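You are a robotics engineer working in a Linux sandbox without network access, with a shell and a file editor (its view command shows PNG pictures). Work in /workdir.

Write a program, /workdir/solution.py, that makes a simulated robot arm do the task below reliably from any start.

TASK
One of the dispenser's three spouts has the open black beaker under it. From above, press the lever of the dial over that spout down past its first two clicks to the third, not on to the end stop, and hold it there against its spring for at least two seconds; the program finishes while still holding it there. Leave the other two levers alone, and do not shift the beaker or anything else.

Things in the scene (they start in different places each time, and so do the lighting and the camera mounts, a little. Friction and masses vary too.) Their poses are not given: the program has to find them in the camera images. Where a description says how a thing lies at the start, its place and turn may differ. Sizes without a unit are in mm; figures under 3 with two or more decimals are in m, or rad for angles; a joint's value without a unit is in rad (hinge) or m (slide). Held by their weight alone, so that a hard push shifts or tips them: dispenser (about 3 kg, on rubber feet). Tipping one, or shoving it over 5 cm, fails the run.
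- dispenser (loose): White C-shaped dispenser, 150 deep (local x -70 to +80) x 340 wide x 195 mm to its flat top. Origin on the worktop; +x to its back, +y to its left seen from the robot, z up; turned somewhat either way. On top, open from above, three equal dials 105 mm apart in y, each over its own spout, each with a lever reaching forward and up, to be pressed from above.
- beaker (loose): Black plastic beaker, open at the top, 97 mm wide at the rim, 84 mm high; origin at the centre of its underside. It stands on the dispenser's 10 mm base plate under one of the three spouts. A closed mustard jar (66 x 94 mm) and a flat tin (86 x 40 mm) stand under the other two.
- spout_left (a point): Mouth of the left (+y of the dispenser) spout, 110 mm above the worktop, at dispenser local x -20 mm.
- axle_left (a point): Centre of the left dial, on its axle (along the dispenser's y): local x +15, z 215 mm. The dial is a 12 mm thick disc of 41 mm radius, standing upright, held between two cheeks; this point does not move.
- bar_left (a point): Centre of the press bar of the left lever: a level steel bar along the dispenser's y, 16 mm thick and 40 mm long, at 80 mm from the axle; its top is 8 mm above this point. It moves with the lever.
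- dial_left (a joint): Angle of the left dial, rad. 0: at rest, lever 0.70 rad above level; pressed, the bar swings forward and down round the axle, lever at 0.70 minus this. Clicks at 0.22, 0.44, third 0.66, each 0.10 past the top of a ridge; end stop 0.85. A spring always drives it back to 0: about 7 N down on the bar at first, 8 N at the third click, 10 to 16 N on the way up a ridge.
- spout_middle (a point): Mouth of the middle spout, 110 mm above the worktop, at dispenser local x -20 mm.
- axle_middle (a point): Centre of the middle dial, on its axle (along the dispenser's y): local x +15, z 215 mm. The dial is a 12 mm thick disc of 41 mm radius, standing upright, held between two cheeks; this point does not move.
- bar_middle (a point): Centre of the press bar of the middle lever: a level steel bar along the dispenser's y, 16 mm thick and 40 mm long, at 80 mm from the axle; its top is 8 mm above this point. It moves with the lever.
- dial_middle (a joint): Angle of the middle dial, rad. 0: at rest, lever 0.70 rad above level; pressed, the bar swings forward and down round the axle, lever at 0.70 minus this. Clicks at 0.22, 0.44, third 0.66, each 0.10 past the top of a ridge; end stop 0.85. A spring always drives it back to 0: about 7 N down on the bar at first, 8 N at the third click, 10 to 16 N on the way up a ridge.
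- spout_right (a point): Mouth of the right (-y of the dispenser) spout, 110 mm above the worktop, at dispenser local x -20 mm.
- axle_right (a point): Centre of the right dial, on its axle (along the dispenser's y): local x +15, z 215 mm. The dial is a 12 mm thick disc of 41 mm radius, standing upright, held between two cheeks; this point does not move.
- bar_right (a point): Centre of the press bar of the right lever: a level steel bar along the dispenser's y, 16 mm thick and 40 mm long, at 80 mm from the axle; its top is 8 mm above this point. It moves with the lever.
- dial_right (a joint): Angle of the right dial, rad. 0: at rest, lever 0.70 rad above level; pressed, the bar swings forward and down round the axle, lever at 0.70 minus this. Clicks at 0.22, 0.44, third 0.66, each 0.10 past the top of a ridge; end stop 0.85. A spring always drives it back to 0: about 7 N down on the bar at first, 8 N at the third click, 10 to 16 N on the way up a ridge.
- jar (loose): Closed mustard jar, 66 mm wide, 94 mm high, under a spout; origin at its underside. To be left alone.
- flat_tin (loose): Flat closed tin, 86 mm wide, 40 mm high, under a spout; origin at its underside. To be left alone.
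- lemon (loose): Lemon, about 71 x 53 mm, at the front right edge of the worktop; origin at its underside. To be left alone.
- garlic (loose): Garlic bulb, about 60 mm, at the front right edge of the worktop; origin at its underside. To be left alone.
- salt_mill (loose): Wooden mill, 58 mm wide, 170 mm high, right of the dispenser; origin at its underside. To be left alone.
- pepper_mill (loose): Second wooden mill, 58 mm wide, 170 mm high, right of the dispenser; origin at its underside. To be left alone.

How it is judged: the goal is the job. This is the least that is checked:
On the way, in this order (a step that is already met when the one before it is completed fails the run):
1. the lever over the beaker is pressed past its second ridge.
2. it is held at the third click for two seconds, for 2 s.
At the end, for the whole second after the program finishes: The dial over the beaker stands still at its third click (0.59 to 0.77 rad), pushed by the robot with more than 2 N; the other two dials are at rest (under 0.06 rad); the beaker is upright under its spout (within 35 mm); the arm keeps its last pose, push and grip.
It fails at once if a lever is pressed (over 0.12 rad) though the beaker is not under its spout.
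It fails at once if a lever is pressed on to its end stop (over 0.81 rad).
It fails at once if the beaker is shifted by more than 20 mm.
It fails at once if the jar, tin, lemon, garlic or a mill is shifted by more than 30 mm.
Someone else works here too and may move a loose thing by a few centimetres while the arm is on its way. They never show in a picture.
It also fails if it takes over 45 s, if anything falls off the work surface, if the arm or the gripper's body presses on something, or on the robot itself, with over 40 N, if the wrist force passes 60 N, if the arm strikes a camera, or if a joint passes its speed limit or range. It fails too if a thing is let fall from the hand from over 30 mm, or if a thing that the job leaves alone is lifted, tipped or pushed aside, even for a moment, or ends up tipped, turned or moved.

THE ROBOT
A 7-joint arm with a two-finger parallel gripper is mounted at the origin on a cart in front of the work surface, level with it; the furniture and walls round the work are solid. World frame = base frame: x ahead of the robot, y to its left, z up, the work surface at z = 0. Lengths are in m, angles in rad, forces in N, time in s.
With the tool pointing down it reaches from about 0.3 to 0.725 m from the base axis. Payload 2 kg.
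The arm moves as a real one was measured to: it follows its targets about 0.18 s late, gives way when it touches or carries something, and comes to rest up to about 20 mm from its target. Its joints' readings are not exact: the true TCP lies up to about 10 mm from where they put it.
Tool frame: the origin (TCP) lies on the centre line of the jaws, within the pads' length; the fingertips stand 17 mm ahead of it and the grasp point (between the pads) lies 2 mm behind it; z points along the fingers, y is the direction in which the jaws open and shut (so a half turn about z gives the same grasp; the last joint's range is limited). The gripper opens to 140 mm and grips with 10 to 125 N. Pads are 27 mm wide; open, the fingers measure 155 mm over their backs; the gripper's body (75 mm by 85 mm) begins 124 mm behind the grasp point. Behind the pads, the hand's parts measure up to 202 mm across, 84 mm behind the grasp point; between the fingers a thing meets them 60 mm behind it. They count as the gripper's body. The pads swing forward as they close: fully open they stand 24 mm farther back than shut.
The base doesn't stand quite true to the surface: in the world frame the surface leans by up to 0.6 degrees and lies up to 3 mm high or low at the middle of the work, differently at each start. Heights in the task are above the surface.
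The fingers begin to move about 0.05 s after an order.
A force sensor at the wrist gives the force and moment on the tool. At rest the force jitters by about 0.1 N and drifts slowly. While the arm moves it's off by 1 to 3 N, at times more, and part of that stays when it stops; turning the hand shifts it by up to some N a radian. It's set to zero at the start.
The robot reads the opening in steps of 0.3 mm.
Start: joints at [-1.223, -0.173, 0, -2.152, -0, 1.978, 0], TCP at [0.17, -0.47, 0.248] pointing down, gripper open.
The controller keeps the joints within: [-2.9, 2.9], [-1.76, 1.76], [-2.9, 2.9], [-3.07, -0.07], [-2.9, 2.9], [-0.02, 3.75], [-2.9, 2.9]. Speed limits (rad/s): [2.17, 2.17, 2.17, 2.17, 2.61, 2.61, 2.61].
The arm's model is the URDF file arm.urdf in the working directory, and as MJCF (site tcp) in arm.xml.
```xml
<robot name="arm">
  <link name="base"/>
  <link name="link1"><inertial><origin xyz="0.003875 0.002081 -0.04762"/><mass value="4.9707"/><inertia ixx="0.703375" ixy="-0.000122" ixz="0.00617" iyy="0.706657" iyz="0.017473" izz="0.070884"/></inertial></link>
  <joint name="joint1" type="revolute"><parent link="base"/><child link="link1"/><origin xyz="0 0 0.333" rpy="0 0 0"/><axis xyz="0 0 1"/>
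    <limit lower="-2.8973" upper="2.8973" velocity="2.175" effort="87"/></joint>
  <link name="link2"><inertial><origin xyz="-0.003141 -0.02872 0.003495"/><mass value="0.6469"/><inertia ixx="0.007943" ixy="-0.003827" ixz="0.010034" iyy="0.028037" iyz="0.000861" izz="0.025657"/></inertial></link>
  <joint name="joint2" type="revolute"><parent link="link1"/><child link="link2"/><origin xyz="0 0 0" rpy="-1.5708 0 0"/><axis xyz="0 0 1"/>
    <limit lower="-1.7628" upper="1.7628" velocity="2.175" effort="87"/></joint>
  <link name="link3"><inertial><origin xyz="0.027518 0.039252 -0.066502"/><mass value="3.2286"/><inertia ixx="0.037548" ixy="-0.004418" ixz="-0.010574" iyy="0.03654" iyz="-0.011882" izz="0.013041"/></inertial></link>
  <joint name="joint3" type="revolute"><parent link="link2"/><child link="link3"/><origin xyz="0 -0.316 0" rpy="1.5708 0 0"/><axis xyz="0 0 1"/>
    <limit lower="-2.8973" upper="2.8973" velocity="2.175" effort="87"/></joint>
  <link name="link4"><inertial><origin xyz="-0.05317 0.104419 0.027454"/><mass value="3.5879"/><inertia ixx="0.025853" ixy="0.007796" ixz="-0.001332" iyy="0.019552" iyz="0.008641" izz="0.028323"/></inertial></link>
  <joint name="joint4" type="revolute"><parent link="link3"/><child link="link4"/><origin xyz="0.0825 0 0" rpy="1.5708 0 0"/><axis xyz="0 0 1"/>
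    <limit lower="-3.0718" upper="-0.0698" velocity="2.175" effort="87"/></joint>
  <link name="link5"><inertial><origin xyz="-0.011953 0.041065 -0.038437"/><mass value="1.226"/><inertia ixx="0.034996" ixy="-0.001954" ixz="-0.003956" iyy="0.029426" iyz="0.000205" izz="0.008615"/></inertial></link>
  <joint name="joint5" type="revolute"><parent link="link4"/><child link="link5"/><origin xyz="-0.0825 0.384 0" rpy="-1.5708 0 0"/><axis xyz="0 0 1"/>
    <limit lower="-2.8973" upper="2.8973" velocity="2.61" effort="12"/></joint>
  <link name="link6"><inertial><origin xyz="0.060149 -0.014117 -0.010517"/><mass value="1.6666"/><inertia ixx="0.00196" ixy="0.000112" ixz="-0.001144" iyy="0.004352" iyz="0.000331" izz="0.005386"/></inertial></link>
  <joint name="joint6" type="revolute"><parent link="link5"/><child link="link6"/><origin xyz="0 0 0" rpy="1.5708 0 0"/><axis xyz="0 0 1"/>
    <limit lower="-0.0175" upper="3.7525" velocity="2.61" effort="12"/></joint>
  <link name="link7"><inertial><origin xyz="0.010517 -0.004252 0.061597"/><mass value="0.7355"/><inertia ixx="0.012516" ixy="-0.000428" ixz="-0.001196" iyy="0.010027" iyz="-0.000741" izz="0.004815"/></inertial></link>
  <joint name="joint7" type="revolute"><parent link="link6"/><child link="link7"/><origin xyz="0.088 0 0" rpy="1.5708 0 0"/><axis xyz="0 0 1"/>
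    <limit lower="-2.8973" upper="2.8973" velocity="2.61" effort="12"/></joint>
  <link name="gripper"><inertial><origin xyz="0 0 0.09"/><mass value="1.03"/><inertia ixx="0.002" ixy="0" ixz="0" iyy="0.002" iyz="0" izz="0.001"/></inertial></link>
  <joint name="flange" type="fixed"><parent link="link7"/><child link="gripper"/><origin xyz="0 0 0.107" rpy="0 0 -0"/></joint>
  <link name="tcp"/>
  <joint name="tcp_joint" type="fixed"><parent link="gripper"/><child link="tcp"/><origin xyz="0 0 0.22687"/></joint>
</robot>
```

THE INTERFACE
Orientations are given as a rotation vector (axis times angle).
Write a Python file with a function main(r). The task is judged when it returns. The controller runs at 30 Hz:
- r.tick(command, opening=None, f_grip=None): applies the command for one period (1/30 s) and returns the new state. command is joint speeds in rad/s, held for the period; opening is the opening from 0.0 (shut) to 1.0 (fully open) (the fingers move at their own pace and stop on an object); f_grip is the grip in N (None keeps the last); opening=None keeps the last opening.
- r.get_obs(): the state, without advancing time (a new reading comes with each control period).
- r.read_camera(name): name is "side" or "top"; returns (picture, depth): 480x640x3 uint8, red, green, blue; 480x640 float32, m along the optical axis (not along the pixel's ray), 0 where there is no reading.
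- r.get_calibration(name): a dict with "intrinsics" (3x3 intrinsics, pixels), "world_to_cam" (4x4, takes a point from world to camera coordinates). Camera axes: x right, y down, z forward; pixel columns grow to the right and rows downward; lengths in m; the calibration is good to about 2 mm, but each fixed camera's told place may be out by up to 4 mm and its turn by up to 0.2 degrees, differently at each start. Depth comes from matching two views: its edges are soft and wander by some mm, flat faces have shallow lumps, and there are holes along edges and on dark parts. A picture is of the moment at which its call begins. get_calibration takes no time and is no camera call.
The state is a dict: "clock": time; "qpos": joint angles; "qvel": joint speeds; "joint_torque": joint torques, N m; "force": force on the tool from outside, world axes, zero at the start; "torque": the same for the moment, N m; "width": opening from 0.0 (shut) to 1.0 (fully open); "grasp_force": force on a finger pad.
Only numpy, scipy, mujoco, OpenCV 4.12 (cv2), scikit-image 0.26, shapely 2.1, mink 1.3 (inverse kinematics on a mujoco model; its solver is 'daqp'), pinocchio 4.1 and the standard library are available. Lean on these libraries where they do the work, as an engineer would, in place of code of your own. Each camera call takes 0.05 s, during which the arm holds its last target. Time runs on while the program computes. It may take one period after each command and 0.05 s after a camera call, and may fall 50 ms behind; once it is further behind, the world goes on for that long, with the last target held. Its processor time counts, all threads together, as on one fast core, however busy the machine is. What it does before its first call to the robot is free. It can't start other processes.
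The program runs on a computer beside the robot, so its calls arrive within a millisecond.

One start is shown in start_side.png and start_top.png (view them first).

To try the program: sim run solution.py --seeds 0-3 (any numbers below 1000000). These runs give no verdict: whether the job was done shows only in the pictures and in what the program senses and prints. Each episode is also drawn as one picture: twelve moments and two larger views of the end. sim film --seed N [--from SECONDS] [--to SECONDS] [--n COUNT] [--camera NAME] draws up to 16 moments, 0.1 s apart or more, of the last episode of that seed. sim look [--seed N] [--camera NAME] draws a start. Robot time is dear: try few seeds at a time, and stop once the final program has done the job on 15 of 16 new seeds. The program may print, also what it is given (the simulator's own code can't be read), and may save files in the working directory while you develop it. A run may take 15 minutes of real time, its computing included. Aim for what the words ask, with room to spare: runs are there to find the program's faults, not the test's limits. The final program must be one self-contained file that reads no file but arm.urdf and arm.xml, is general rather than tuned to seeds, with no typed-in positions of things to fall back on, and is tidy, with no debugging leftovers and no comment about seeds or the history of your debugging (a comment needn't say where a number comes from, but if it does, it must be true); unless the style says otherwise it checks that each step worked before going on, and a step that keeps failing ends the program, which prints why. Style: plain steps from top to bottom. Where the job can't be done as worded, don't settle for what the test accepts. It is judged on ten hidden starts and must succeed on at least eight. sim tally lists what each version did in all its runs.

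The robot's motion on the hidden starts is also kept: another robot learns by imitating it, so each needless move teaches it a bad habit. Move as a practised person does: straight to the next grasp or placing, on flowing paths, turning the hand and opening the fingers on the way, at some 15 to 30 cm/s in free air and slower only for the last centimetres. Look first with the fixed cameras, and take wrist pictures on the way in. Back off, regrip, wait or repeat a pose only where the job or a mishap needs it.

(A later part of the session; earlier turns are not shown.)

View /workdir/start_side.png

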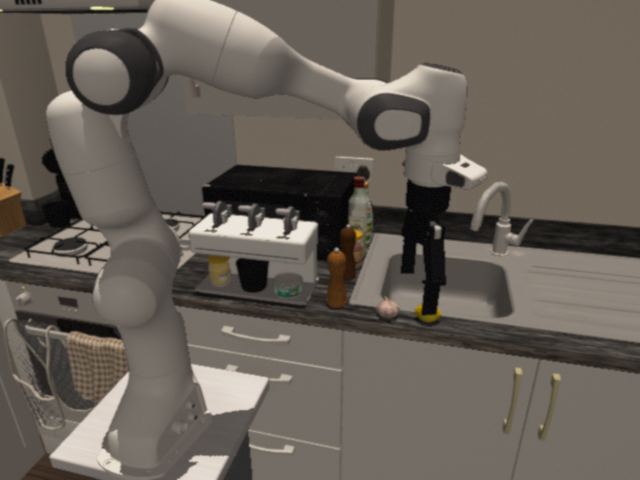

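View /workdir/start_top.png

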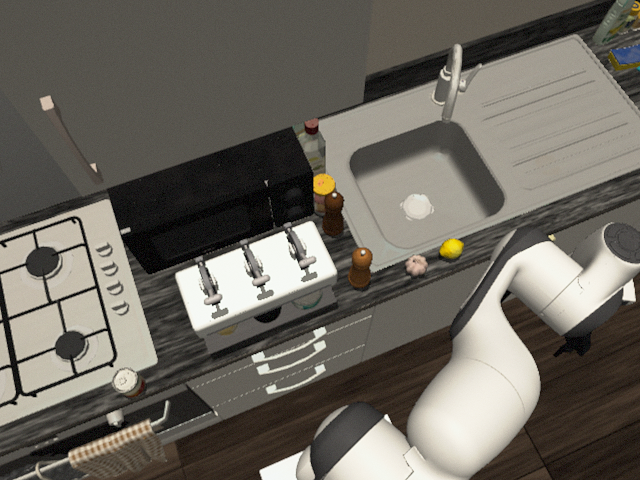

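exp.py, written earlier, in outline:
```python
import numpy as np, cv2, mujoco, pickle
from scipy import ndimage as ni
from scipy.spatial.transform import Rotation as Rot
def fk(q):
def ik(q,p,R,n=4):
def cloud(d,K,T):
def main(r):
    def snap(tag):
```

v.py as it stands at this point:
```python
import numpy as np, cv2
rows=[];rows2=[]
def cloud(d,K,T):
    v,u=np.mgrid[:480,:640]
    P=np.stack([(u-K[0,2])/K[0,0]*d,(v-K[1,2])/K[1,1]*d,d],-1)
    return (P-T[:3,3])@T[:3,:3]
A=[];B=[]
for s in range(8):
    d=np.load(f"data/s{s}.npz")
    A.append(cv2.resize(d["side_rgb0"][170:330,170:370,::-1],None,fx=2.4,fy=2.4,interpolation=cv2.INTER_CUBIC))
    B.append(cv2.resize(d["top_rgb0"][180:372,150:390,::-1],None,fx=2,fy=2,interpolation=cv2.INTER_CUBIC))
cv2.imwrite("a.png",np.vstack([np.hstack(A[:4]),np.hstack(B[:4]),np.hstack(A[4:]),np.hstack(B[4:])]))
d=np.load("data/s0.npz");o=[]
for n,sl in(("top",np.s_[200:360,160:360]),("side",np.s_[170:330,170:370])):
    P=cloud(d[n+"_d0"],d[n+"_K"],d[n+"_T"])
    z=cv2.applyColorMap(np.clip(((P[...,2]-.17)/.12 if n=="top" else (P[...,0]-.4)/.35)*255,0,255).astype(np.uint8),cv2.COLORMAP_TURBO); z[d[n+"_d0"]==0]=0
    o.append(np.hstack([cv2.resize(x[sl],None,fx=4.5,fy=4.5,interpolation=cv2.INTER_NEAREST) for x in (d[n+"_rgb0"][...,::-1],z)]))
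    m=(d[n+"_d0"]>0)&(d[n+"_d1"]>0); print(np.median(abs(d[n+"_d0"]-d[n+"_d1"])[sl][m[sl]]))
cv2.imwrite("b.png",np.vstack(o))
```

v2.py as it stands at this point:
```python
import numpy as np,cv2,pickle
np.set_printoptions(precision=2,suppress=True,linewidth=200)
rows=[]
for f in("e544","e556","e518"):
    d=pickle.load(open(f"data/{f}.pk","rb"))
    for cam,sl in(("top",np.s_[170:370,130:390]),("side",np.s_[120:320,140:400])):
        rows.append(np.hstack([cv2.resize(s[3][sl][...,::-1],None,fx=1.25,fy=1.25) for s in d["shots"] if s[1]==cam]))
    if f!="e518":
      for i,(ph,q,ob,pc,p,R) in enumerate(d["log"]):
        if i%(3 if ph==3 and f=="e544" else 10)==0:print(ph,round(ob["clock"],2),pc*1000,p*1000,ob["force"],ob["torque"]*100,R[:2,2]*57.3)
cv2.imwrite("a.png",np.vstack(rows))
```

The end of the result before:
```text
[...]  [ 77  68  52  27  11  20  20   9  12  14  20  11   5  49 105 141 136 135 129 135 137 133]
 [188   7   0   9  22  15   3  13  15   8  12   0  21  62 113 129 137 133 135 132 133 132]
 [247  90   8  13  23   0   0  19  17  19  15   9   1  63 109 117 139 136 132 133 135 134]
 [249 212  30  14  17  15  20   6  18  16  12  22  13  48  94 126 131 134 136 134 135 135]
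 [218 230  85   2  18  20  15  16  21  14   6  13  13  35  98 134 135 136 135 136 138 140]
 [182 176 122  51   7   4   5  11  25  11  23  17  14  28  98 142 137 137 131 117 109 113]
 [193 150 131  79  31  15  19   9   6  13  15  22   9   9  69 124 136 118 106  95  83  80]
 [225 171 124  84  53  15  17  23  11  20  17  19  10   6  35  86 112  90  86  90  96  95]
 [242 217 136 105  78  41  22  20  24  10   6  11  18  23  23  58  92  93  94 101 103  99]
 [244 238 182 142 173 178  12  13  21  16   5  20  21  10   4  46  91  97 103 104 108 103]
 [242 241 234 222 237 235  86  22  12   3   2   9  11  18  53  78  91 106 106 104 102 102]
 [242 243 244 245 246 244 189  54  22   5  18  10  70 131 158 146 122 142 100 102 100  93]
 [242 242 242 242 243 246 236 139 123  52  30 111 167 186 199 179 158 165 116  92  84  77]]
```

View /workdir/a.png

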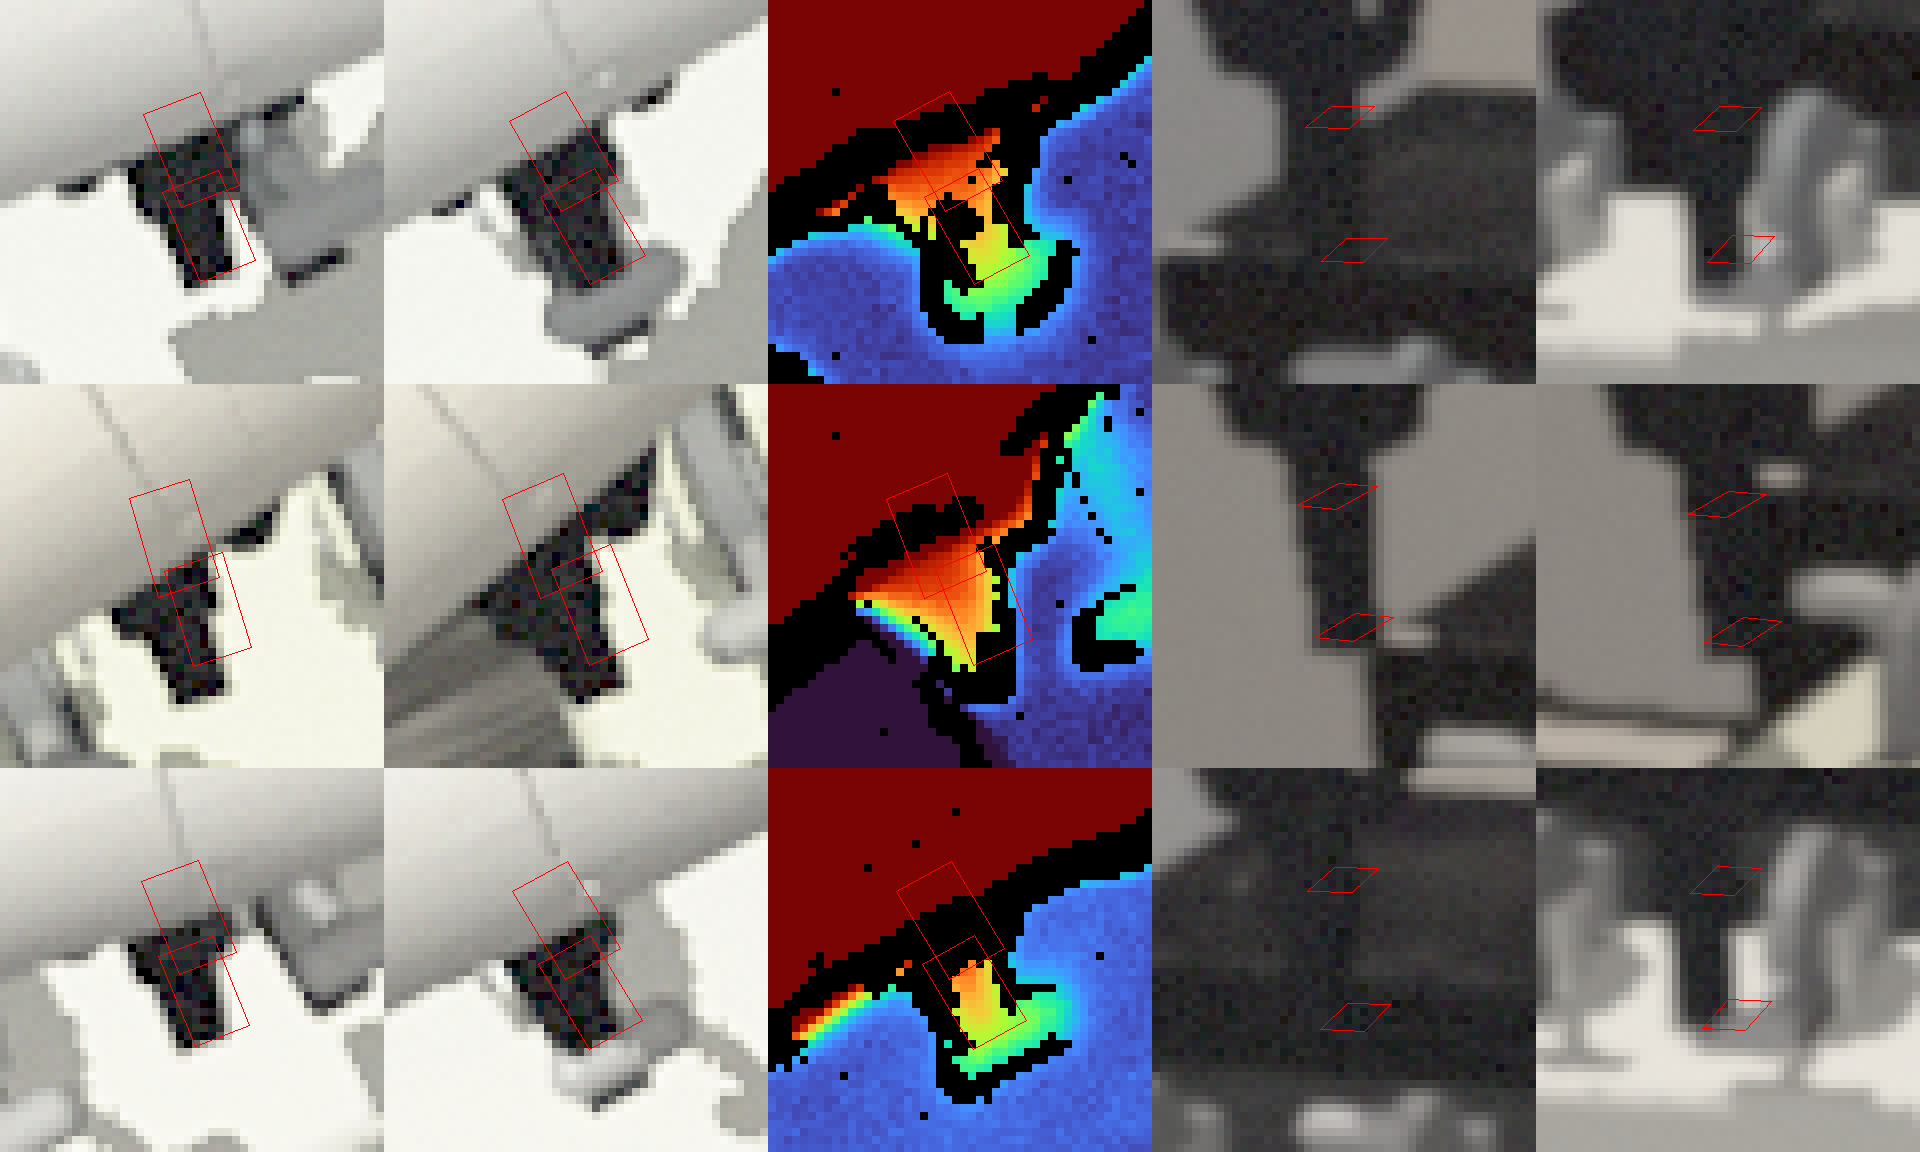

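```bash
cd /workdir; cat > solution.py <<'E'
"""Press the dispenser lever over the black beaker to its third click and hold it there.

The shut fingertips press on the lever's bar. The top camera follows both the dispenser and
the fingertips on the way in; the dial angle is measured from the height of the first touch.
"""
import cv2
import mink
import mujoco
import numpy as np
from scipy.optimize import least_squares
from scipy.spatial.transform import Rotation, Slerp

DT = 1 / 30
UP = np.array([0.0, 0.0, 1.0])

# The dispenser in its own frame. Its pose in the world is (x, y, yaw).
FRONT, BACK, HALF_WIDTH, TOP = -0.070, 0.080, 0.170, 0.195
EDGE_ROUNDING = 0.0015
SPOUT_X = -0.020
LEVER_Y = {"left": 0.105, "middle": 0.0, "right": -0.105}
AXLE_X, AXLE_Z = 0.015, 0.215
LEVER_LENGTH, BAR_RADIUS, REST_SLOPE = 0.080, 0.008, 0.70
THIRD_RIDGE, HOLD_ANGLE, HOLD_TOLERANCE = 0.56, 0.67, 0.05

# The shut fingers and the arm.
TIP_AHEAD, TIP_HALF_WIDTH, TIP_HALF_THICKNESS = 0.017, 0.0135, 0.006
ARM_LAG, ARM_STIFFNESS = 0.18, 750.0
GRIP = 60.0

CRUISE_SPEED, TOUCH_SPEED, ACCELERATION = 0.28, 0.03, 0.5
CLEARANCE = 0.018                        # slow descent begins this far above the bar
LOOK_AT = (0.17, 0.085, 0.035, 0.008)    # path left before the slow descent, at each picture
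PRESS_RATE = 0.40                        # rad/s of the dial
TOUCH_FORCE, HOLD_FORCE, LOST_FORCE, MAX_FORCE = 4.5, 8.0, 2.5, 32.0
ATTEMPTS = 3


class StepFailed(Exception):
    """A step did not have the result it should have."""


# ---------------------------------------------------------------- geometry

def turn(yaw):
    c, s = np.cos(yaw), np.sin(yaw)
    return np.array([[c, -s, 0.0], [s, c, 0.0], [0.0, 0.0, 1.0]])


def to_world(pose, points):
    return np.asarray(points) @ turn(pose[2]).T + [pose[0], pose[1], 0.0]


def pointing_down(yaw):
    return Rotation.from_euler("xz", [np.pi, yaw])


def press_offset(angle):
    """Travel of a fingertip that rolls on the bar from rest to `angle`, in dispenser axes."""
    slope = REST_SLOPE - angle
    return np.array([LEVER_LENGTH * (np.cos(REST_SLOPE) - np.cos(slope)) - BAR_RADIUS * angle,
                     0.0,
                     LEVER_LENGTH * (np.sin(slope) - np.sin(REST_SLOPE))])


def dial_angle(drop):
    """Dial angle when the bar is `drop` below its rest height."""
    return REST_SLOPE - np.arcsin(np.clip(np.sin(REST_SLOPE) - drop / LEVER_LENGTH, -1, 1))


def touch_point(pose, lever):
    """TCP position at the first touch, such that the bar rolls over the middle of the tips."""
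    x = AXLE_X - LEVER_LENGTH * np.cos(REST_SLOPE) - BAR_RADIUS * HOLD_ANGLE / 2
    z = AXLE_Z + LEVER_LENGTH * np.sin(REST_SLOPE) + BAR_RADIUS + TIP_AHEAD
    return to_world(pose, [x, LEVER_Y[lever], z])


# ---------------------------------------------------------------- seeing

class Camera:
    def __init__(self, r, name):
        self.r, self.name = r, name
        calibration = r.get_calibration(name)
        self.matrix = np.array(calibration["intrinsics"]) @ np.array(calibration["world_to_cam"])[:3]
        unproject = np.linalg.inv(self.matrix[:, :3])
        self.position = -unproject @ self.matrix[:, 3]
        rows, columns = np.mgrid[:480, :640]
        self.rise = (np.dstack([columns, rows, np.ones_like(rows)]) @ unproject[2]).astype(np.float32)

    def shoot(self):
        """Take a picture: brightness, depth and world height per pixel (NaN without depth)."""
        picture, depth = self.r.read_camera(self.name)
        self.grey = cv2.cvtColor(picture, cv2.COLOR_RGB2GRAY).astype(np.float32)
        self.depth = np.where(depth > 0, depth, np.float32("nan"))
        self.height = self.depth * self.rise + np.float32(self.position[2])

    def project(self, points):
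        """Pixel column, pixel row and depth of world points."""
        u, v, depth = np.moveaxis(points @ self.matrix[:, :3].T + self.matrix[:, 3], -1, 0)
        return u / depth, v / depth, depth

    def sample(self, image, points):
        """Values of `image` at a two-dimensional array of world points."""
        u, v, _ = self.project(points)
        return cv2.remap(image, u.astype(np.float32), v.astype(np.float32), cv2.INTER_LINEAR)

    def plan_view(self, image, centre, yaw, cell, half_size):
        """`image` on a level grid round `centre`: columns along the turned x, rows along y."""
        nx, ny = (round(h / cell) for h in half_size)
        axes = turn(yaw)[:, :2] * cell
        grid = np.vstack([np.column_stack([axes, centre - axes @ [nx, ny]]), [0, 0, 1]])
        return cv2.warpPerspective(image, self.matrix @ grid, (2 * nx + 1, 2 * ny + 1),
                                   flags=cv2.INTER_LINEAR | cv2.WARP_INVERSE_MAP)


def rough_pose(top, centre, half_size, yaws):
    """Pose whose top face covers most bright pixels at its height and fewest lower ones."""
    cell = 0.004
    evidence = ((abs(top.height - TOP) < 0.02) & (top.grey > 80)).astype(np.float32)
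    evidence -= top.height < TOP - 0.02
    box = (int((BACK - FRONT) / cell) | 1, int(2 * HALF_WIDTH / cell) | 1)
    best_cover, best = 0.08, None
    for yaw in yaws:
        plan = top.plan_view(evidence, np.r_[centre, TOP], yaw, cell, half_size)
        _, cover, _, place = cv2.minMaxLoc(cv2.blur(plan, box, borderType=cv2.BORDER_CONSTANT))
        if cover > best_cover:
            local = (place - np.array(plan.shape[::-1]) // 2) * cell - [(FRONT + BACK) / 2, 0]
            best_cover, best = cover, np.r_[centre + turn(yaw)[:2, :2] @ local, yaw]
    return best


def top_outline():
    """Points along the straight edges of the top face, and their outward normals."""
    points, normals = [], []
    for sign, x in ((-1, FRONT), (1, BACK)):
        for y in np.linspace(-HALF_WIDTH + 0.015, HALF_WIDTH - 0.015, 60):
            points.append([x, y, TOP])
            normals.append([sign, 0, 0])
        for along in np.linspace(FRONT + 0.015, BACK - 0.015, 24):
            points.append([along, sign * HALF_WIDTH, TOP])
            normals.append([0, sign, 0])
    normals = np.array(normals, float)
    return np.array(points) - EDGE_ROUNDING * (normals + UP), normals


OUTLINE, OUTWARD = top_outline()


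def fit_outline(top, pose):
    """Refine a pose on the bright-to-dark edges of the top face that the arm does not hide."""
    hidden = cv2.dilate((top.height > TOP + 0.09).astype(np.float32), np.ones((9, 9)))
    for reach in (0.012, 0.005):
        steps = np.arange(-reach, reach, 0.0005)
        lines = to_world(pose, OUTLINE[:, None] + steps[:, None] * OUTWARD[:, None])
        across = 0.002 * (OUTWARD @ turn(pose[2]).T)[:, None]
        fall = top.sample(top.grey, lines - across) - top.sample(top.grey, lines + across)
        peak = fall.argmax(axis=1)
        seen = ((fall.max(axis=1) > 30) & (peak > 0) & (peak < len(steps) - 1)
                & ~top.sample(hidden, lines).any(axis=1))
        if seen.sum() < 20:
            return None
        edges = lines[seen, peak[seen]]

        def misfit(p):
            local = (edges - [p[0], p[1], 0.0]) @ turn(p[2])
            return ((local - OUTLINE[seen]) * OUTWARD[seen]).sum(axis=1)

        fit = least_squares(misfit, pose, loss="cauchy", f_scale=reach / 4, x_scale=[1, 1, 8],
                            max_nfev=15)
        pose = fit.x
    on_long_edges, on_ends, _ = abs(OUTWARD[seen][abs(fit.fun) < 0.0025]).sum(axis=0)
    return pose if on_long_edges >= 12 and on_ends >= 8 else None


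def find_dispenser(top):
    """Search the whole of the arm's reach ahead of the robot."""
    for _ in range(ATTEMPTS):
        top.shoot()
        pose = rough_pose(top, np.array([0.5, 0.0]), (0.35, 0.65), np.radians(np.arange(-40, 41, 4)))
        pose = None if pose is None else track_dispenser(top, pose)
        if pose is not None:
            return pose
    raise StepFailed("the top camera does not show the dispenser")


def track_dispenser(top, pose):
    """Pose in the latest picture, near the given one; None if too little of it shows."""
    pose = rough_pose(top, pose[:2], (0.16, 0.26), pose[2] + np.radians(np.arange(-15, 16, 1.5)))
    return None if pose is None else fit_outline(top, pose)


def find_beaker(side, pose):
    """Name of the spout that has something black under it."""
    across, up = np.meshgrid(np.linspace(-0.022, 0.022, 15), np.linspace(0.025, 0.060, 12))
    for _ in range(ATTEMPTS):
        side.shoot()
        brightness, hidden = {}, []
        for name, y in LEVER_Y.items():
            patch = to_world(pose, np.dstack([np.full_like(up, SPOUT_X), y + across, up]))
            clear = ~(side.sample(side.depth, patch) < side.project(patch)[2] - 0.15)
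            if clear.mean() > 0.4:
                brightness[name] = np.median(side.sample(side.grey, patch)[clear])
            else:
                hidden.append(name)
        order = sorted(brightness, key=brightness.get)
        if len(order) > 1 and brightness[order[0]] < 0.65 * brightness[order[1]]:
            return order[0]
        if len(hidden) == 1:             # jar and tin both show, so the arm hides the beaker
            return hidden[0]
    raise StepFailed("the side camera does not show which spout has the beaker")


def see_fingertips(top, tcp, rotation):
    """Level offset of the shut black tips from where the joints put them; None if unclear."""
    cell, search, length, border = 0.001, 18, 14, 5
    half = round(TIP_HALF_THICKNESS / cell)
    front_edge = tcp + rotation.apply([-TIP_HALF_WIDTH, 0, TIP_AHEAD])
    yaw = rotation.as_euler("xyz")[2]
    darkness = np.clip((90 - top.grey) / 60, 0, 1)
    plan = top.plan_view(darkness, front_edge, yaw, cell,
                         ((search + length) * cell, (search + half + border) * cell))

    y, x = np.mgrid[-half - border:half + border + 1, -length:length + 1]
    inside, before, left, right = (
        cv2.matchTemplate(plan, (region / region.sum()).astype(np.float32), cv2.TM_CCORR)
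        for region in ((x > 0) & (abs(y) < half), (x < 0) & (x >= -border) & (abs(y) <= half),
                       (x > 0) & (y > half), (x > 0) & (y < -half)))
    _, contrast, _, place = cv2.minMaxLoc(inside - (before + left + right) / 3)
    cells = np.array(place) - search
    if contrast < 0.6 or before[place[::-1]] > 0.4 or abs(cells).max() == search:
        return None
    return turn(yaw) @ np.r_[cells * cell, 0.0]


# ---------------------------------------------------------------- moving

class Arm:
    """Follows a TCP pose, with feedback against the arm's sag and joint friction."""

    def __init__(self, r):
        self.r = r
        model = mujoco.MjModel.from_xml_path("arm.xml")
        self.wanted, self.measured = mink.Configuration(model), mink.Configuration(model)
        self.tool_task = mink.FrameTask("tcp", "site", position_cost=1.0, orientation_cost=0.5)
        self.elbow_task = mink.PostureTask(model, cost=[0, 0, 0.1, 0, 0, 0, 0])
        self.read(r.get_obs())
        self.wanted.update(self.joints)
        self.elbow_task.set_target(self.joints)
        self.target, self.expected = self.joints.copy(), self.joints.copy()
        self.bias = np.zeros(7)
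        self.aim, self.aim_rotation = self.tcp, self.rotation

    def read(self, state):
        self.joints, self.clock = np.array(state["qpos"]), state["clock"]
        self.force, self.opening = np.array(state["force"]), state["width"]
        self.measured.update(self.joints)
        frame = self.measured.get_transform_frame_to_world("tcp", "site").as_matrix()
        self.tcp, self.rotation = frame[:3, 3], Rotation.from_matrix(frame[:3, :3])

    def follow(self, position, rotation, free_air=True):
        """One period towards a pose, fingers shut. Steady errors are integrated in free air only."""
        self.aim, self.aim_rotation = position, rotation
        self.tool_task.set_target(mink.SE3.from_rotation_and_translation(
            mink.SO3.from_matrix(rotation.as_matrix()), position))
        for _ in range(2):
            speeds = mink.solve_ik(self.wanted, [self.tool_task, self.elbow_task], DT, "daqp", damping=1e-6)
            self.wanted.integrate_inplace(speeds, DT)
        error = self.expected - self.joints
        if free_air:
            self.bias = np.clip(self.bias + 3.0 * error * DT, -0.06, 0.06)
        command = np.clip((self.wanted.q + error + self.bias - self.target) / DT, -1.3, 1.3)
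        self.target += command * DT
        before = self.clock
        self.read(self.r.tick(command, opening=0.0, f_grip=GRIP))
        self.expected += (self.wanted.q - self.expected) * (1 - np.exp((before - self.clock) / ARM_LAG))

    def keep_still(self):
        self.read(self.r.tick(np.zeros(7)))


def approach_path(start, touch):
    """A curve that arrives vertically above the bar: its points and their distances along it."""
    span = np.linalg.norm((touch - start)[:2])
    end = touch + CLEARANCE * UP
    crest = end + min(0.07, span / 2) * UP
    climb = np.r_[(start[:2] + end[:2]) / 2, max(crest[2] - 0.01, end[2])]
    s = np.linspace(0, 1, 400)[:, None]
    points = (1 - s) ** 3 * start + 3 * s * (1 - s) ** 2 * climb + 3 * s ** 2 * (1 - s) * crest + s ** 3 * end
    return points, np.r_[0, np.cumsum(np.linalg.norm(np.diff(points, axis=0), axis=1))]


class Aim:
    """Where the joint readings should put the TCP for the real fingertips to meet the bar."""

    def __init__(self, top, pose, lever):
        self.top, self.pose, self.lever = top, pose, lever
        self.tip_offsets = []
        self.point = touch_point(pose, lever)

    def look(self, arm):
        """Update from a new picture; True if it showed the dispenser."""
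        self.top.shoot()
        pose = track_dispenser(self.top, self.pose)
        if pose is not None:
            self.pose = pose
        offset = see_fingertips(self.top, arm.tcp, arm.rotation)
        if offset is not None:
            self.tip_offsets.append(offset)
        self.point = touch_point(self.pose, self.lever)
        if self.tip_offsets:
            self.point -= np.median(self.tip_offsets, axis=0)
        return pose is not None


def reach_bar(arm, aim):
    """Swing over and come down until the tips touch the bar; returns the force in free air."""
    planned, planned_yaw = aim.point, aim.pose[2]
    points, distances = approach_path(arm.aim, planned)
    length = distances[-1]
    turning = Slerp([0, 1], Rotation.concatenate([arm.aim_rotation, pointing_down(planned_yaw)]))
    looks = [left for left in LOOK_AT if left < length]
    shift, shift_rate = np.zeros(4), np.zeros(4)     # x, y, z and yaw away from the planned path
    gone, speed, in_sight = 0.0, 0.0, True
    free_forces, touching = [arm.force], 0
    deadline = arm.clock + length / CRUISE_SPEED + 5.0

    while touching < 2:
        left = length - gone
        if looks and left < looks[0]:
            looks.pop(0)
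            in_sight = aim.look(arm)
        elif not looks and not in_sight:
            in_sight = aim.look(arm)

        # Bend the path smoothly towards the latest sighting.
        to_shift = np.r_[aim.point - planned, aim.pose[2] - planned_yaw] - shift
        shift_rate += (49 * to_shift - 13 * shift_rate) * DT
        shift += shift_rate * DT

        # Slow down for the bar, and come no lower while the tips are still off to its side.
        allowed = min(CRUISE_SPEED, np.sqrt(TOUCH_SPEED ** 2 + 0.8 * ACCELERATION * max(left, 0)))
        aside = np.linalg.norm((arm.tcp - aim.point)[:2])
        above = arm.tcp[2] - aim.point[2]
        if left < 0.01 and above > 0.6 * CLEARANCE:
            funnel = 0.006 + max(above - CLEARANCE, 0)
            allowed *= np.clip((funnel - aside) / 0.003, 0, 1)
        speed += np.clip(allowed - speed, -ACCELERATION * DT, ACCELERATION * DT)
        gone += speed * DT

        position = np.array([np.interp(gone, distances, axis) for axis in points.T])
        position += shift[:3] - max(gone - length, 0) * UP
        share = np.sin(np.pi / 2 * min(gone / length, 1))
        arm.follow(position, Rotation.from_rotvec(shift[3] * UP) * turning(share))

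        free_force = np.median(free_forces[-7:], axis=0)
        push = arm.force - free_force
        touching = touching + 1 if left < 0 and push[2] > TOUCH_FORCE else 0
        if above > CLEARANCE:
            free_forces.append(arm.force)
        if np.linalg.norm(arm.force) > MAX_FORCE:
            raise StepFailed("the hand met something on the way to the lever")
        if above < -CLEARANCE:
            raise StepFailed("the fingers did not meet the bar")
        if arm.clock > deadline:
            raise StepFailed("the hand did not arrive over the bar")
    if arm.opening > 0.05:
        raise StepFailed("the fingers did not shut")
    return free_force


def press(arm, yaw, touch, free_force):
    """Follow the bar round its axle, over the three ridges, into the third click."""
    start, rotation = arm.aim, arm.aim_rotation
    asked, angle, trim = 0.0, 0.0, 0.0
    ridge_force, light, arrived = 0.0, 0, 0
    for tick in range(round(5.0 / DT)):
        asked += min(PRESS_RATE, 8 * (HOLD_ANGLE - asked)) * DT
        if angle > THIRD_RIDGE and asked > HOLD_ANGLE - 0.005:
            trim += 2.0 * LEVER_LENGTH * (HOLD_ANGLE - angle) * DT

        # Height follows the asked angle, less the arm's give; sideways the tips stay with the bar.
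        loading = min(1.0, tick * DT / 0.5)
        position = start + turn(yaw) @ press_offset(min(asked, angle + PRESS_RATE * ARM_LAG))
        position[2] = (start[2] + loading * (touch[2] - start[2] - HOLD_FORCE / (2 * ARM_STIFFNESS))
                       + press_offset(asked)[2] - trim)
        arm.follow(position, rotation, free_air=False)

        angle = dial_angle(touch[2] - arm.tcp[2])
        push = arm.force - free_force
        if THIRD_RIDGE - 0.12 < angle < THIRD_RIDGE + 0.02:
            ridge_force = max(ridge_force, push[2])
        light = light + 1 if push[2] < LOST_FORCE else 0
        arrived = arrived + 1 if abs(angle - HOLD_ANGLE) < 0.02 else 0
        if light > 8:
            raise StepFailed("the fingers slipped off the bar")
        if np.linalg.norm(push) > MAX_FORCE:
            raise StepFailed(f"the lever jammed at {angle:.2f} rad")
        if arrived > 3:
            return ridge_force
    raise StepFailed(f"the dial stopped at {angle:.2f} rad, not at the third click")


def hold(arm, touch, free_force, seconds):
    """Keep the arm's target, checking that the dial stays at the click and pushes back."""
    for _ in range(round(seconds / DT)):
        arm.keep_still()
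        angle, push = dial_angle(touch[2] - arm.tcp[2]), arm.force[2] - free_force[2]
        if push < LOST_FORCE or abs(angle - HOLD_ANGLE) > HOLD_TOLERANCE:
            raise StepFailed(f"the hold was lost ({angle:.2f} rad, {push:.1f} N)")
    return angle, push


def back_off(arm, aim):
    """Rise clear of the levers."""
    start, rotation = arm.aim, arm.aim_rotation
    rise = max(aim.point[2] + 2.5 * CLEARANCE - start[2], 0.0)
    for s in np.linspace(0, np.pi, 36):
        arm.follow(start + rise * (1 - np.cos(s)) / 2 * UP, rotation, free_air=False)


# ---------------------------------------------------------------- the job

def do_job(r):
    arm = Arm(r)
    top, side = Camera(r, "top"), Camera(r, "side")

    pose = find_dispenser(top)
    lever = find_beaker(side, pose)
    print(f"The beaker is under the {lever} spout.")
    aim = Aim(top, pose, lever)

    for attempt in range(1, ATTEMPTS + 1):
        try:
            free_force = reach_bar(arm, aim)
            touch = arm.tcp
            ridge_force = press(arm, aim.pose[2], touch, free_force)
            angle, push = hold(arm, touch, free_force, seconds=2.4)
        except StepFailed as failure:
            print(f"Attempt {attempt}: {failure}.")
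            back_off(arm, aim)
            aim.look(arm)
        else:
            print(f"Holding the third click: {angle:.3f} rad, {push:.1f} N (third ridge: {ridge_force:.1f} N).")
            return
    raise StepFailed(f"the lever was not held at its third click in {ATTEMPTS} attempts")


def main(r):
    cv2.setNumThreads(1)
    try:
        do_job(r)
    except StepFailed as failure:
        print(f"Giving up: {failure}.")
E
cat > t.py <<'E'
import numpy as np,pickle,time,cv2
import solution as S
from exp import fk
from scipy.spatial.transform import Rotation
cv2.setNumThreads(1)
np.set_printoptions(precision=1,suppress=True)
class R:
    def get_calibration(s,n):return s.cal[n]
    def read_camera(s,n):return s.im[n]
r=R()
ls=S.least_squares
def spy(*a,**k):
    global fit;fit=ls(*a,**k);return fit
S.least_squares=spy
for s in range(8):
    d=np.load(f"data/s{s}.npz");r.cal={n:dict(intrinsics=d[n+"_K"],world_to_cam=d[n+"_T"]) for n in("top","side")};r.im={n:(d[n+"_rgb0"],d[n+"_d0"]) for n in r.cal}
    t0=time.time();top,side=S.Camera(r,"top"),S.Camera(r,"side");t=time.time();p=S.find_dispenser(top);t1=time.time()
    print(s,p*1000,S.find_beaker(side,p),round(t-t0,3),round(t1-t,3),len(fit.fun),np.array([np.median(x) for x in np.array_split(fit.fun,14)])*1000)
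for f in("e544","e556","e518"):
    d=pickle.load(open(f"data/{f}.pk","rb"));r.cal=d["cal"];top=S.Camera(r,"top");p=None
    for tag,n,ob,im,de in d["shots"]:
        if n!="top":continue
        r.im={n:(im,de)}
        if p is None:p=S.find_dispenser(top)
        t=time.time();top.shoot();q=S.track_dispenser(top,p);a,b=fk(ob["qpos"]);o=S.see_fingertips(top,a,Rotation.from_matrix(b))
        print(f,tag,None if q is None else q*1000,len(fit.fun),None if o is None else o*1000,round(time.time()-t,3))
E
python t.py
```

```text
0 [541.6  77.4 103.7] middle 0.013 0.021 163 [ 0.5  0.6  0.6  0.1  0.2  1.   0.5  0.7  0.4  0.4  0.9 -0.2  0.5  1. ]
1 [549.9  12.9 -35.9] left 0.008 0.017 162 [-0.5 -0.5 -0.5 -0.8 -0.3 -0.5 -0.9 -0.5 -0.5 -0.5 -0.4 -0.9 -0.5 -0.6]
2 [516.5  13.6  79.7] middle 0.004 0.016 162 [ 0.6  0.5  0.   0.5  0.2  0.6 -0.1  0.2 -0.   0.5  0.5  0.   0.4  0.4]
3 [537.4  55.1 -29.1] right 0.004 0.017 162 [-0.   0.5 -0.  -0.   0.5 -0.  -0.5  0.5  0.   0.   0.5  0.  -0.5 -0.5]
4 [565.   95.4 -91.3] left 0.003 0.016 164 [-0.   0.2 -0.  -0.  -0.  -0.5 -0.5  0.   0.   0.   0.   0.  -1.  -0.5]
5 [558.   77.3  37.3] middle 0.004 0.017 163 [ 0.4  0.4  0.5  0.5  0.5 -0.5 -0.5  0.3  0.5  0.5  0.5  0.5 -0.5 -0.5]
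6 [537.7  -8.4 -75.2] middle 0.004 0.017 163 [ 0.3  0.3 -0.  -0.  -0.1  0.4  0.5  0.5  0.2  0.   0.   0.1  0.6  0.5]
7 [559.1 101.5 -95.2] right 0.003 0.017 163 [1.  1.  0.8 1.3 0.6 0.5 0.5 0.5 0.7 1.  0.9 0.4 0.  1. ]
e544 start [541.6  77.4 104. ] 162 None 0.009
e544 way60 [541.7  77.4 104.4] 163 [1.1 6.2 0. ] 0.008
e544 way72 [541.8  78.  106.8] 112 None 0.008
e544 way84 [533.6  75.5  42.6] 76 [-0.9  4.   0. ] 0.008
e544 hover [541.5  77.2 104.5] 69 [-2.3  2.7  0. ] 0.008
e544 end [541.9  77.1 102.4] 56 [-2.5  3.7  0. ] 0.007
e556 start [549.8  12.9 -36.8] 162 None 0.008
e556 way60 [549.8  12.4 -37. ] 113 None 0.008
e556 way72 [550.   12.7 -35.7] 82 [-7.1  9.9  0. ] 0.008
e556 way84 [550.   13.6 -38. ] 80 [-7.7  9.3  0. ] 0.007
e556 hover [549.9  13.4 -37. ] 126 [-8.6  8.4  0. ] 0.007
e556 end [550.   13.4 -38.5] 121 [-8.6  8.4  0. ] 0.008
e518 start [516.6  13.6  79.7] 162 None 0.008
e518 way60 [516.6  13.9  79.9] 141 [1.9 7.  0. ] 0.008
e518 way72 [516.6  13.7  79.6] 98 [0.4 5.1 0. ] 0.007
e518 way84 [516.4  13.5  78.4] 77 [0.4 5.  0. ] 0.007
e518 hover [516.5  13.3  82.8] 69 [-0.4  5.   0. ] 0.008
e518 end [516.4  13.3  85.5] 54 [-1.4  4.9  0. ] 0.007
```

```bash
cd /workdir; python - <<'E'
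s=open("solution.py").read()
s=s.replace('''    """Refine a pose on the bright-to-dark edges of the top face that the arm does not hide."""
    hidden = cv2.dilate((top.height > TOP + 0.09).astype(np.float32), np.ones((9, 9)))
    for reach in (0.012, 0.005):''','''    """Refine a pose on the top face's bright-to-dark edges: (edge points that agree, pose)."""
    for reach in (0.016, 0.010, 0.005):''')
s=s.replace("def fit_outline(top, pose):","def fit_outline(top, hidden, pose):")
s=s.replace('''        if seen.sum() < 20:
            return None''','''        if seen.sum() < 20:
            return 0, None''')
s=s.replace('''abs(fit.fun) < 0.0025]).sum(axis=0)
    return pose if on_long_edges >= 12 and on_ends >= 8 else None''','''abs(fit.fun) < 0.002]).sum(axis=0)
    return (on_long_edges + on_ends, pose) if on_long_edges >= 14 and on_ends >= 8 else (0, None)''')
s=s.replace('''    pose = rough_pose(top, pose[:2], (0.16, 0.26), pose[2] + np.radians(np.arange(-15, 16, 1.5)))
    return None if pose is None else fit_outline(top, pose)
''','''    hidden = cv2.dilate((top.height > TOP + 0.09).astype(np.float32), np.ones((9, 9)))
    guesses = [pose] + [rough_pose(top, pose[:2], (0.16, 0.26), pose[2] + np.radians(turns))
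                        for turns in ([0], np.arange(3, 16, 2), -np.arange(3, 16, 2))]
    fits = [fit_outline(top, hidden, guess) for guess in guesses if guess is not None]
    return max(fits, key=lambda fit: fit[0])[1]
''')
open("solution.py","w").write(s)
t=open("t.py").read()
t+='''        rng=np.random.default_rng(0);E=[S.track_dispenser(top,p+rng.uniform(-1,1,3)*[.04,.04,.15]) for _ in range(30)]
        print("    lost",sum(e is None for e in E),"worst",np.max([abs(e-p) for e in E if e is not None],0)*1000)
'''
open("t.py","w").write(t)
E
python t.py | tail -36
cat > mk.py <<'E'
# builds a logging copy of the solution
import sys
s=open("solution.py").read()+'''
import pickle
_main=main
def main(r):
    L=[];P=[];K=[]
    class W:
        get_obs=staticmethod(r.get_obs);get_calibration=staticmethod(r.get_calibration);tick=staticmethod(r.tick)
        def read_camera(s,n):
            o=r.get_obs();x=r.read_camera(n);P.append((n,o,*x));return x
    rd=Arm.read
    def read(a,st):
        rd(a,st);L.append(np.r_[a.clock,a.tcp,getattr(a,"aim",a.tcp),a.force,a.joints,getattr(a,"target",a.joints)])
    Arm.read=read
    lk=Aim.look
    def look(s,a):
        n=len(s.tip_offsets);p=s.pose;x=lk(s,a)
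        K.append(f"{a.clock:.2f} {x} d{np.round((s.pose-p)*1000)} tip {np.round(s.tip_offsets[-1][:2]*1000,1) if len(s.tip_offsets)>n else None}");return x
    Aim.look=look
    rb=reach_bar
    def reach(a,aim):
        x=rb(a,aim);K.append(f"touch {a.clock:.2f} err {np.round((a.tcp-aim.point)*1000,1)} pose {np.round(aim.pose*1000)}");return x
    globals()["reach_bar"]=reach
    EXTRA
    w=W();_main(w);w.read_camera("side");w.read_camera("top")
    cal={n:r.get_calibration(n) for n in("top","side")};i=int(abs(np.array(cal["top"]["world_to_cam"]).sum())*1e6)%100000
    print(i,"\\n".join(K));pickle.dump(dict(L=np.array(L),P=P,cal=cal),open(f"data/r{i}.pk","wb"))
'''
open("dbg.py","w").write(s.replace("EXTRA",sys.argv[1] if len(sys.argv)>1 else "pass"))
E
python mk.py; sim run dbg.py --seeds 0-3
```

```text
e544 start [541.6  77.5 104.2] 162 None 0.037
    lost 0 worst [0.  0.  0.6]
e544 way60 [541.7  77.5 104.7] 163 [1.1 6.2 0. ] 0.03
    lost 0 worst [0.  0.1 0.6]
e544 way72 [541.8  78.  107.1] 112 None 0.03
    lost 0 worst [0.2 0.6 3.4]
e544 way84 [541.9  77.8 107.3] 74 [-0.9  4.   0. ] 0.032
    lost 0 worst [0.4 0.4 4.8]
e544 hover [541.6  77.4 105.1] 72 [-2.3  2.7  0. ] 0.033
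    lost 0 worst [16.7  1.8  2.6]
e544 end [524.7  75.4 111.7] 55 [-2.5  3.7  0. ] 0.037
    lost 0 worst [19.3  2.4 28.1]
e556 start [549.9  12.9 -36.3] 163 None 0.029
    lost 0 worst [0.1 0.1 0.5]
e556 way60 [549.8  12.4 -36.9] 113 None 0.032
    lost 0 worst [0.1 0.6 1.5]
e556 way72 [550.1  12.8 -36. ] 82 [-7.1  9.9  0. ] 0.031
    lost 0 worst [0.3 0.2 1.4]
e556 way84 [550.   13.4 -37.7] 80 [-7.7  9.3  0. ] 0.031
    lost 0 worst [0.3 0.7 2.8]
e556 hover [550.   13.3 -36.8] 125 [-8.6  8.4  0. ] 0.029
    lost 0 worst [0.1 0.5 1.3]
e556 end [550.   13.3 -37.8] 120 [-8.6  8.4  0. ] 0.029
    lost 0 worst [0.2 0.6 2.3]
e518 start [516.6  13.6  79.5] 162 None 0.031
    lost 0 worst [0.1 0.1 0.6]
e518 way60 [516.6  13.8  79.4] 141 [1.9 7.  0. ] 0.03
    lost 0 worst [0.1 0.2 0.5]
e518 way72 [516.6  13.7  79.5] 98 [0.4 5.1 0. ] 0.029
    lost 0 worst [0.  0.3 0.6]
e518 way84 [516.4  13.6  78. ] 77 [0.4 5.  0. ] 0.029
    lost 0 worst [0.4 0.1 2.5]
e518 hover [516.5  13.5  85.3] 69 [-0.4  5.   0. ] 0.03
    lost 0 worst [0.3 0.2 6.8]
e518 end None 52 [-1.4  4.9  0. ] 0.029
    lost 6 worst [20.   1.9 16.9]
seed 0: ran (12.97 s)
  peaks (forces smoothed over 0.04 s; joint_speed as a share of its limit): {'wrist_N': 14.5, 'joint_speed': 0.33}
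  printed:
    The beaker is under the middle spout.
    Attempt 1: the fingers did not meet the bar.
    Attempt 2: the fingers slipped off the bar.
    Attempt 3: the fingers did not meet the bar.
    Giving up: the lever was not held at its third click in 3 attempts.
    14470 1.33 True d[ 0. -0.  0.] tip None
    3.38 True d[0. 1. 3.] tip None
    3.80 True d[-0. -0. -3.] tip [-1.2  3.9]
    4.15 True d[ 1. -0.  6.] tip [-0.4  4. ]
    4.50 True d[-17.  -2.  -5.] tip [-1.3  2.9]
    touch 5.92 err [-0.3 -0.4  4.7] pose [525.  76. 104.]
    8.25 True d[-3. -1. 26.] tip [-1.4  3.9]
    8.67 True d[ 0.  0. -1.] tip [-1.4  3.9]
    11.52 True d[  2.   0. -18.] tip [-1.5  3.8]
seed 1: ran (11.42 s)
  peaks (forces smoothed over 0.04 s; joint_speed as a share of its limit): {'wrist_N': 14.76, 'joint_speed': 0.34}
  printed:
    The beaker is under the left spout.
    Attempt 1: the fingers did not meet the bar.
    Holding the third click: 0.661 rad, 8.4 N (third ridge: 14.3 N).
    17609 1.33 True d[-0. -0. -0.] tip None
    3.55 True d[-0. -0. -1.] tip None
    3.97 True d[ 1.  1. -1.] tip [-7.4  8.6]
    4.32 True d[-0. -0. -0.] tip [-6.6  8.3]
    4.67 True d[-0. -0. -1.] tip [-15.7   8.6]
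    touch 5.58 err [1.8 0.5 3.9] pose [550.  13. -39.]
seed 2: ran (11.08 s)
  peaks (forces smoothed over 0.04 s; joint_speed as a share of its limit): {'wrist_N': 14.65, 'joint_speed': 0.33}
  printed:
    The beaker is under the middle spout.
    Attempt 1: the fingers did not meet the bar.
    Holding the third click: 0.668 rad, 8.6 N (third ridge: 14.8 N).
    47006 1.33 True d[-0. -0. -0.] tip None
    3.15 True d[0. 0. 2.] tip None
    3.57 True d[-0.  0. -3.] tip [-0.1  5. ]
    3.92 True d[ 0. -0.  0.] tip [0.7 5.1]
    4.27 True d[0. 0. 5.] tip [-1.3  3.9]
    touch 5.25 err [ 1.2 -0.3  4.5] pose [517.  14.  84.]
seed 3: ran (11.08 s)
  peaks (forces smoothed over 0.04 s; joint_speed as a share of its limit): {'wrist_N': 14.35, 'joint_speed': 0.32}
  printed:
    The beaker is under the right spout.
    Attempt 1: the fingers did not meet the bar.
    Holding the third click: 0.661 rad, 7.8 N (third ridge: 13.5 N).
    15009 1.33 True d[ 0. -0.  0.] tip None
    3.02 True d[-0. -0. -0.] tip None
    3.43 True d[-0.  0.  0.] tip None
    3.78 True d[-0.  0. -1.] tip [-2.8  4.1]
    4.13 True d[-0. -0. -1.] tip [-3.9  2.1]
    touch 5.22 err [ 1.3 -1.   1.4] pose [537.  55. -31.]
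seed 0 drawn, picture: /workdir/pics/film_15_0.png
seed 1 drawn, picture: /workdir/pics/film_15_1.png
seed 2 drawn, picture: /workdir/pics/film_15_2.png
seed 3 drawn, picture: /workdir/pics/film_15_3.png
4 run
```

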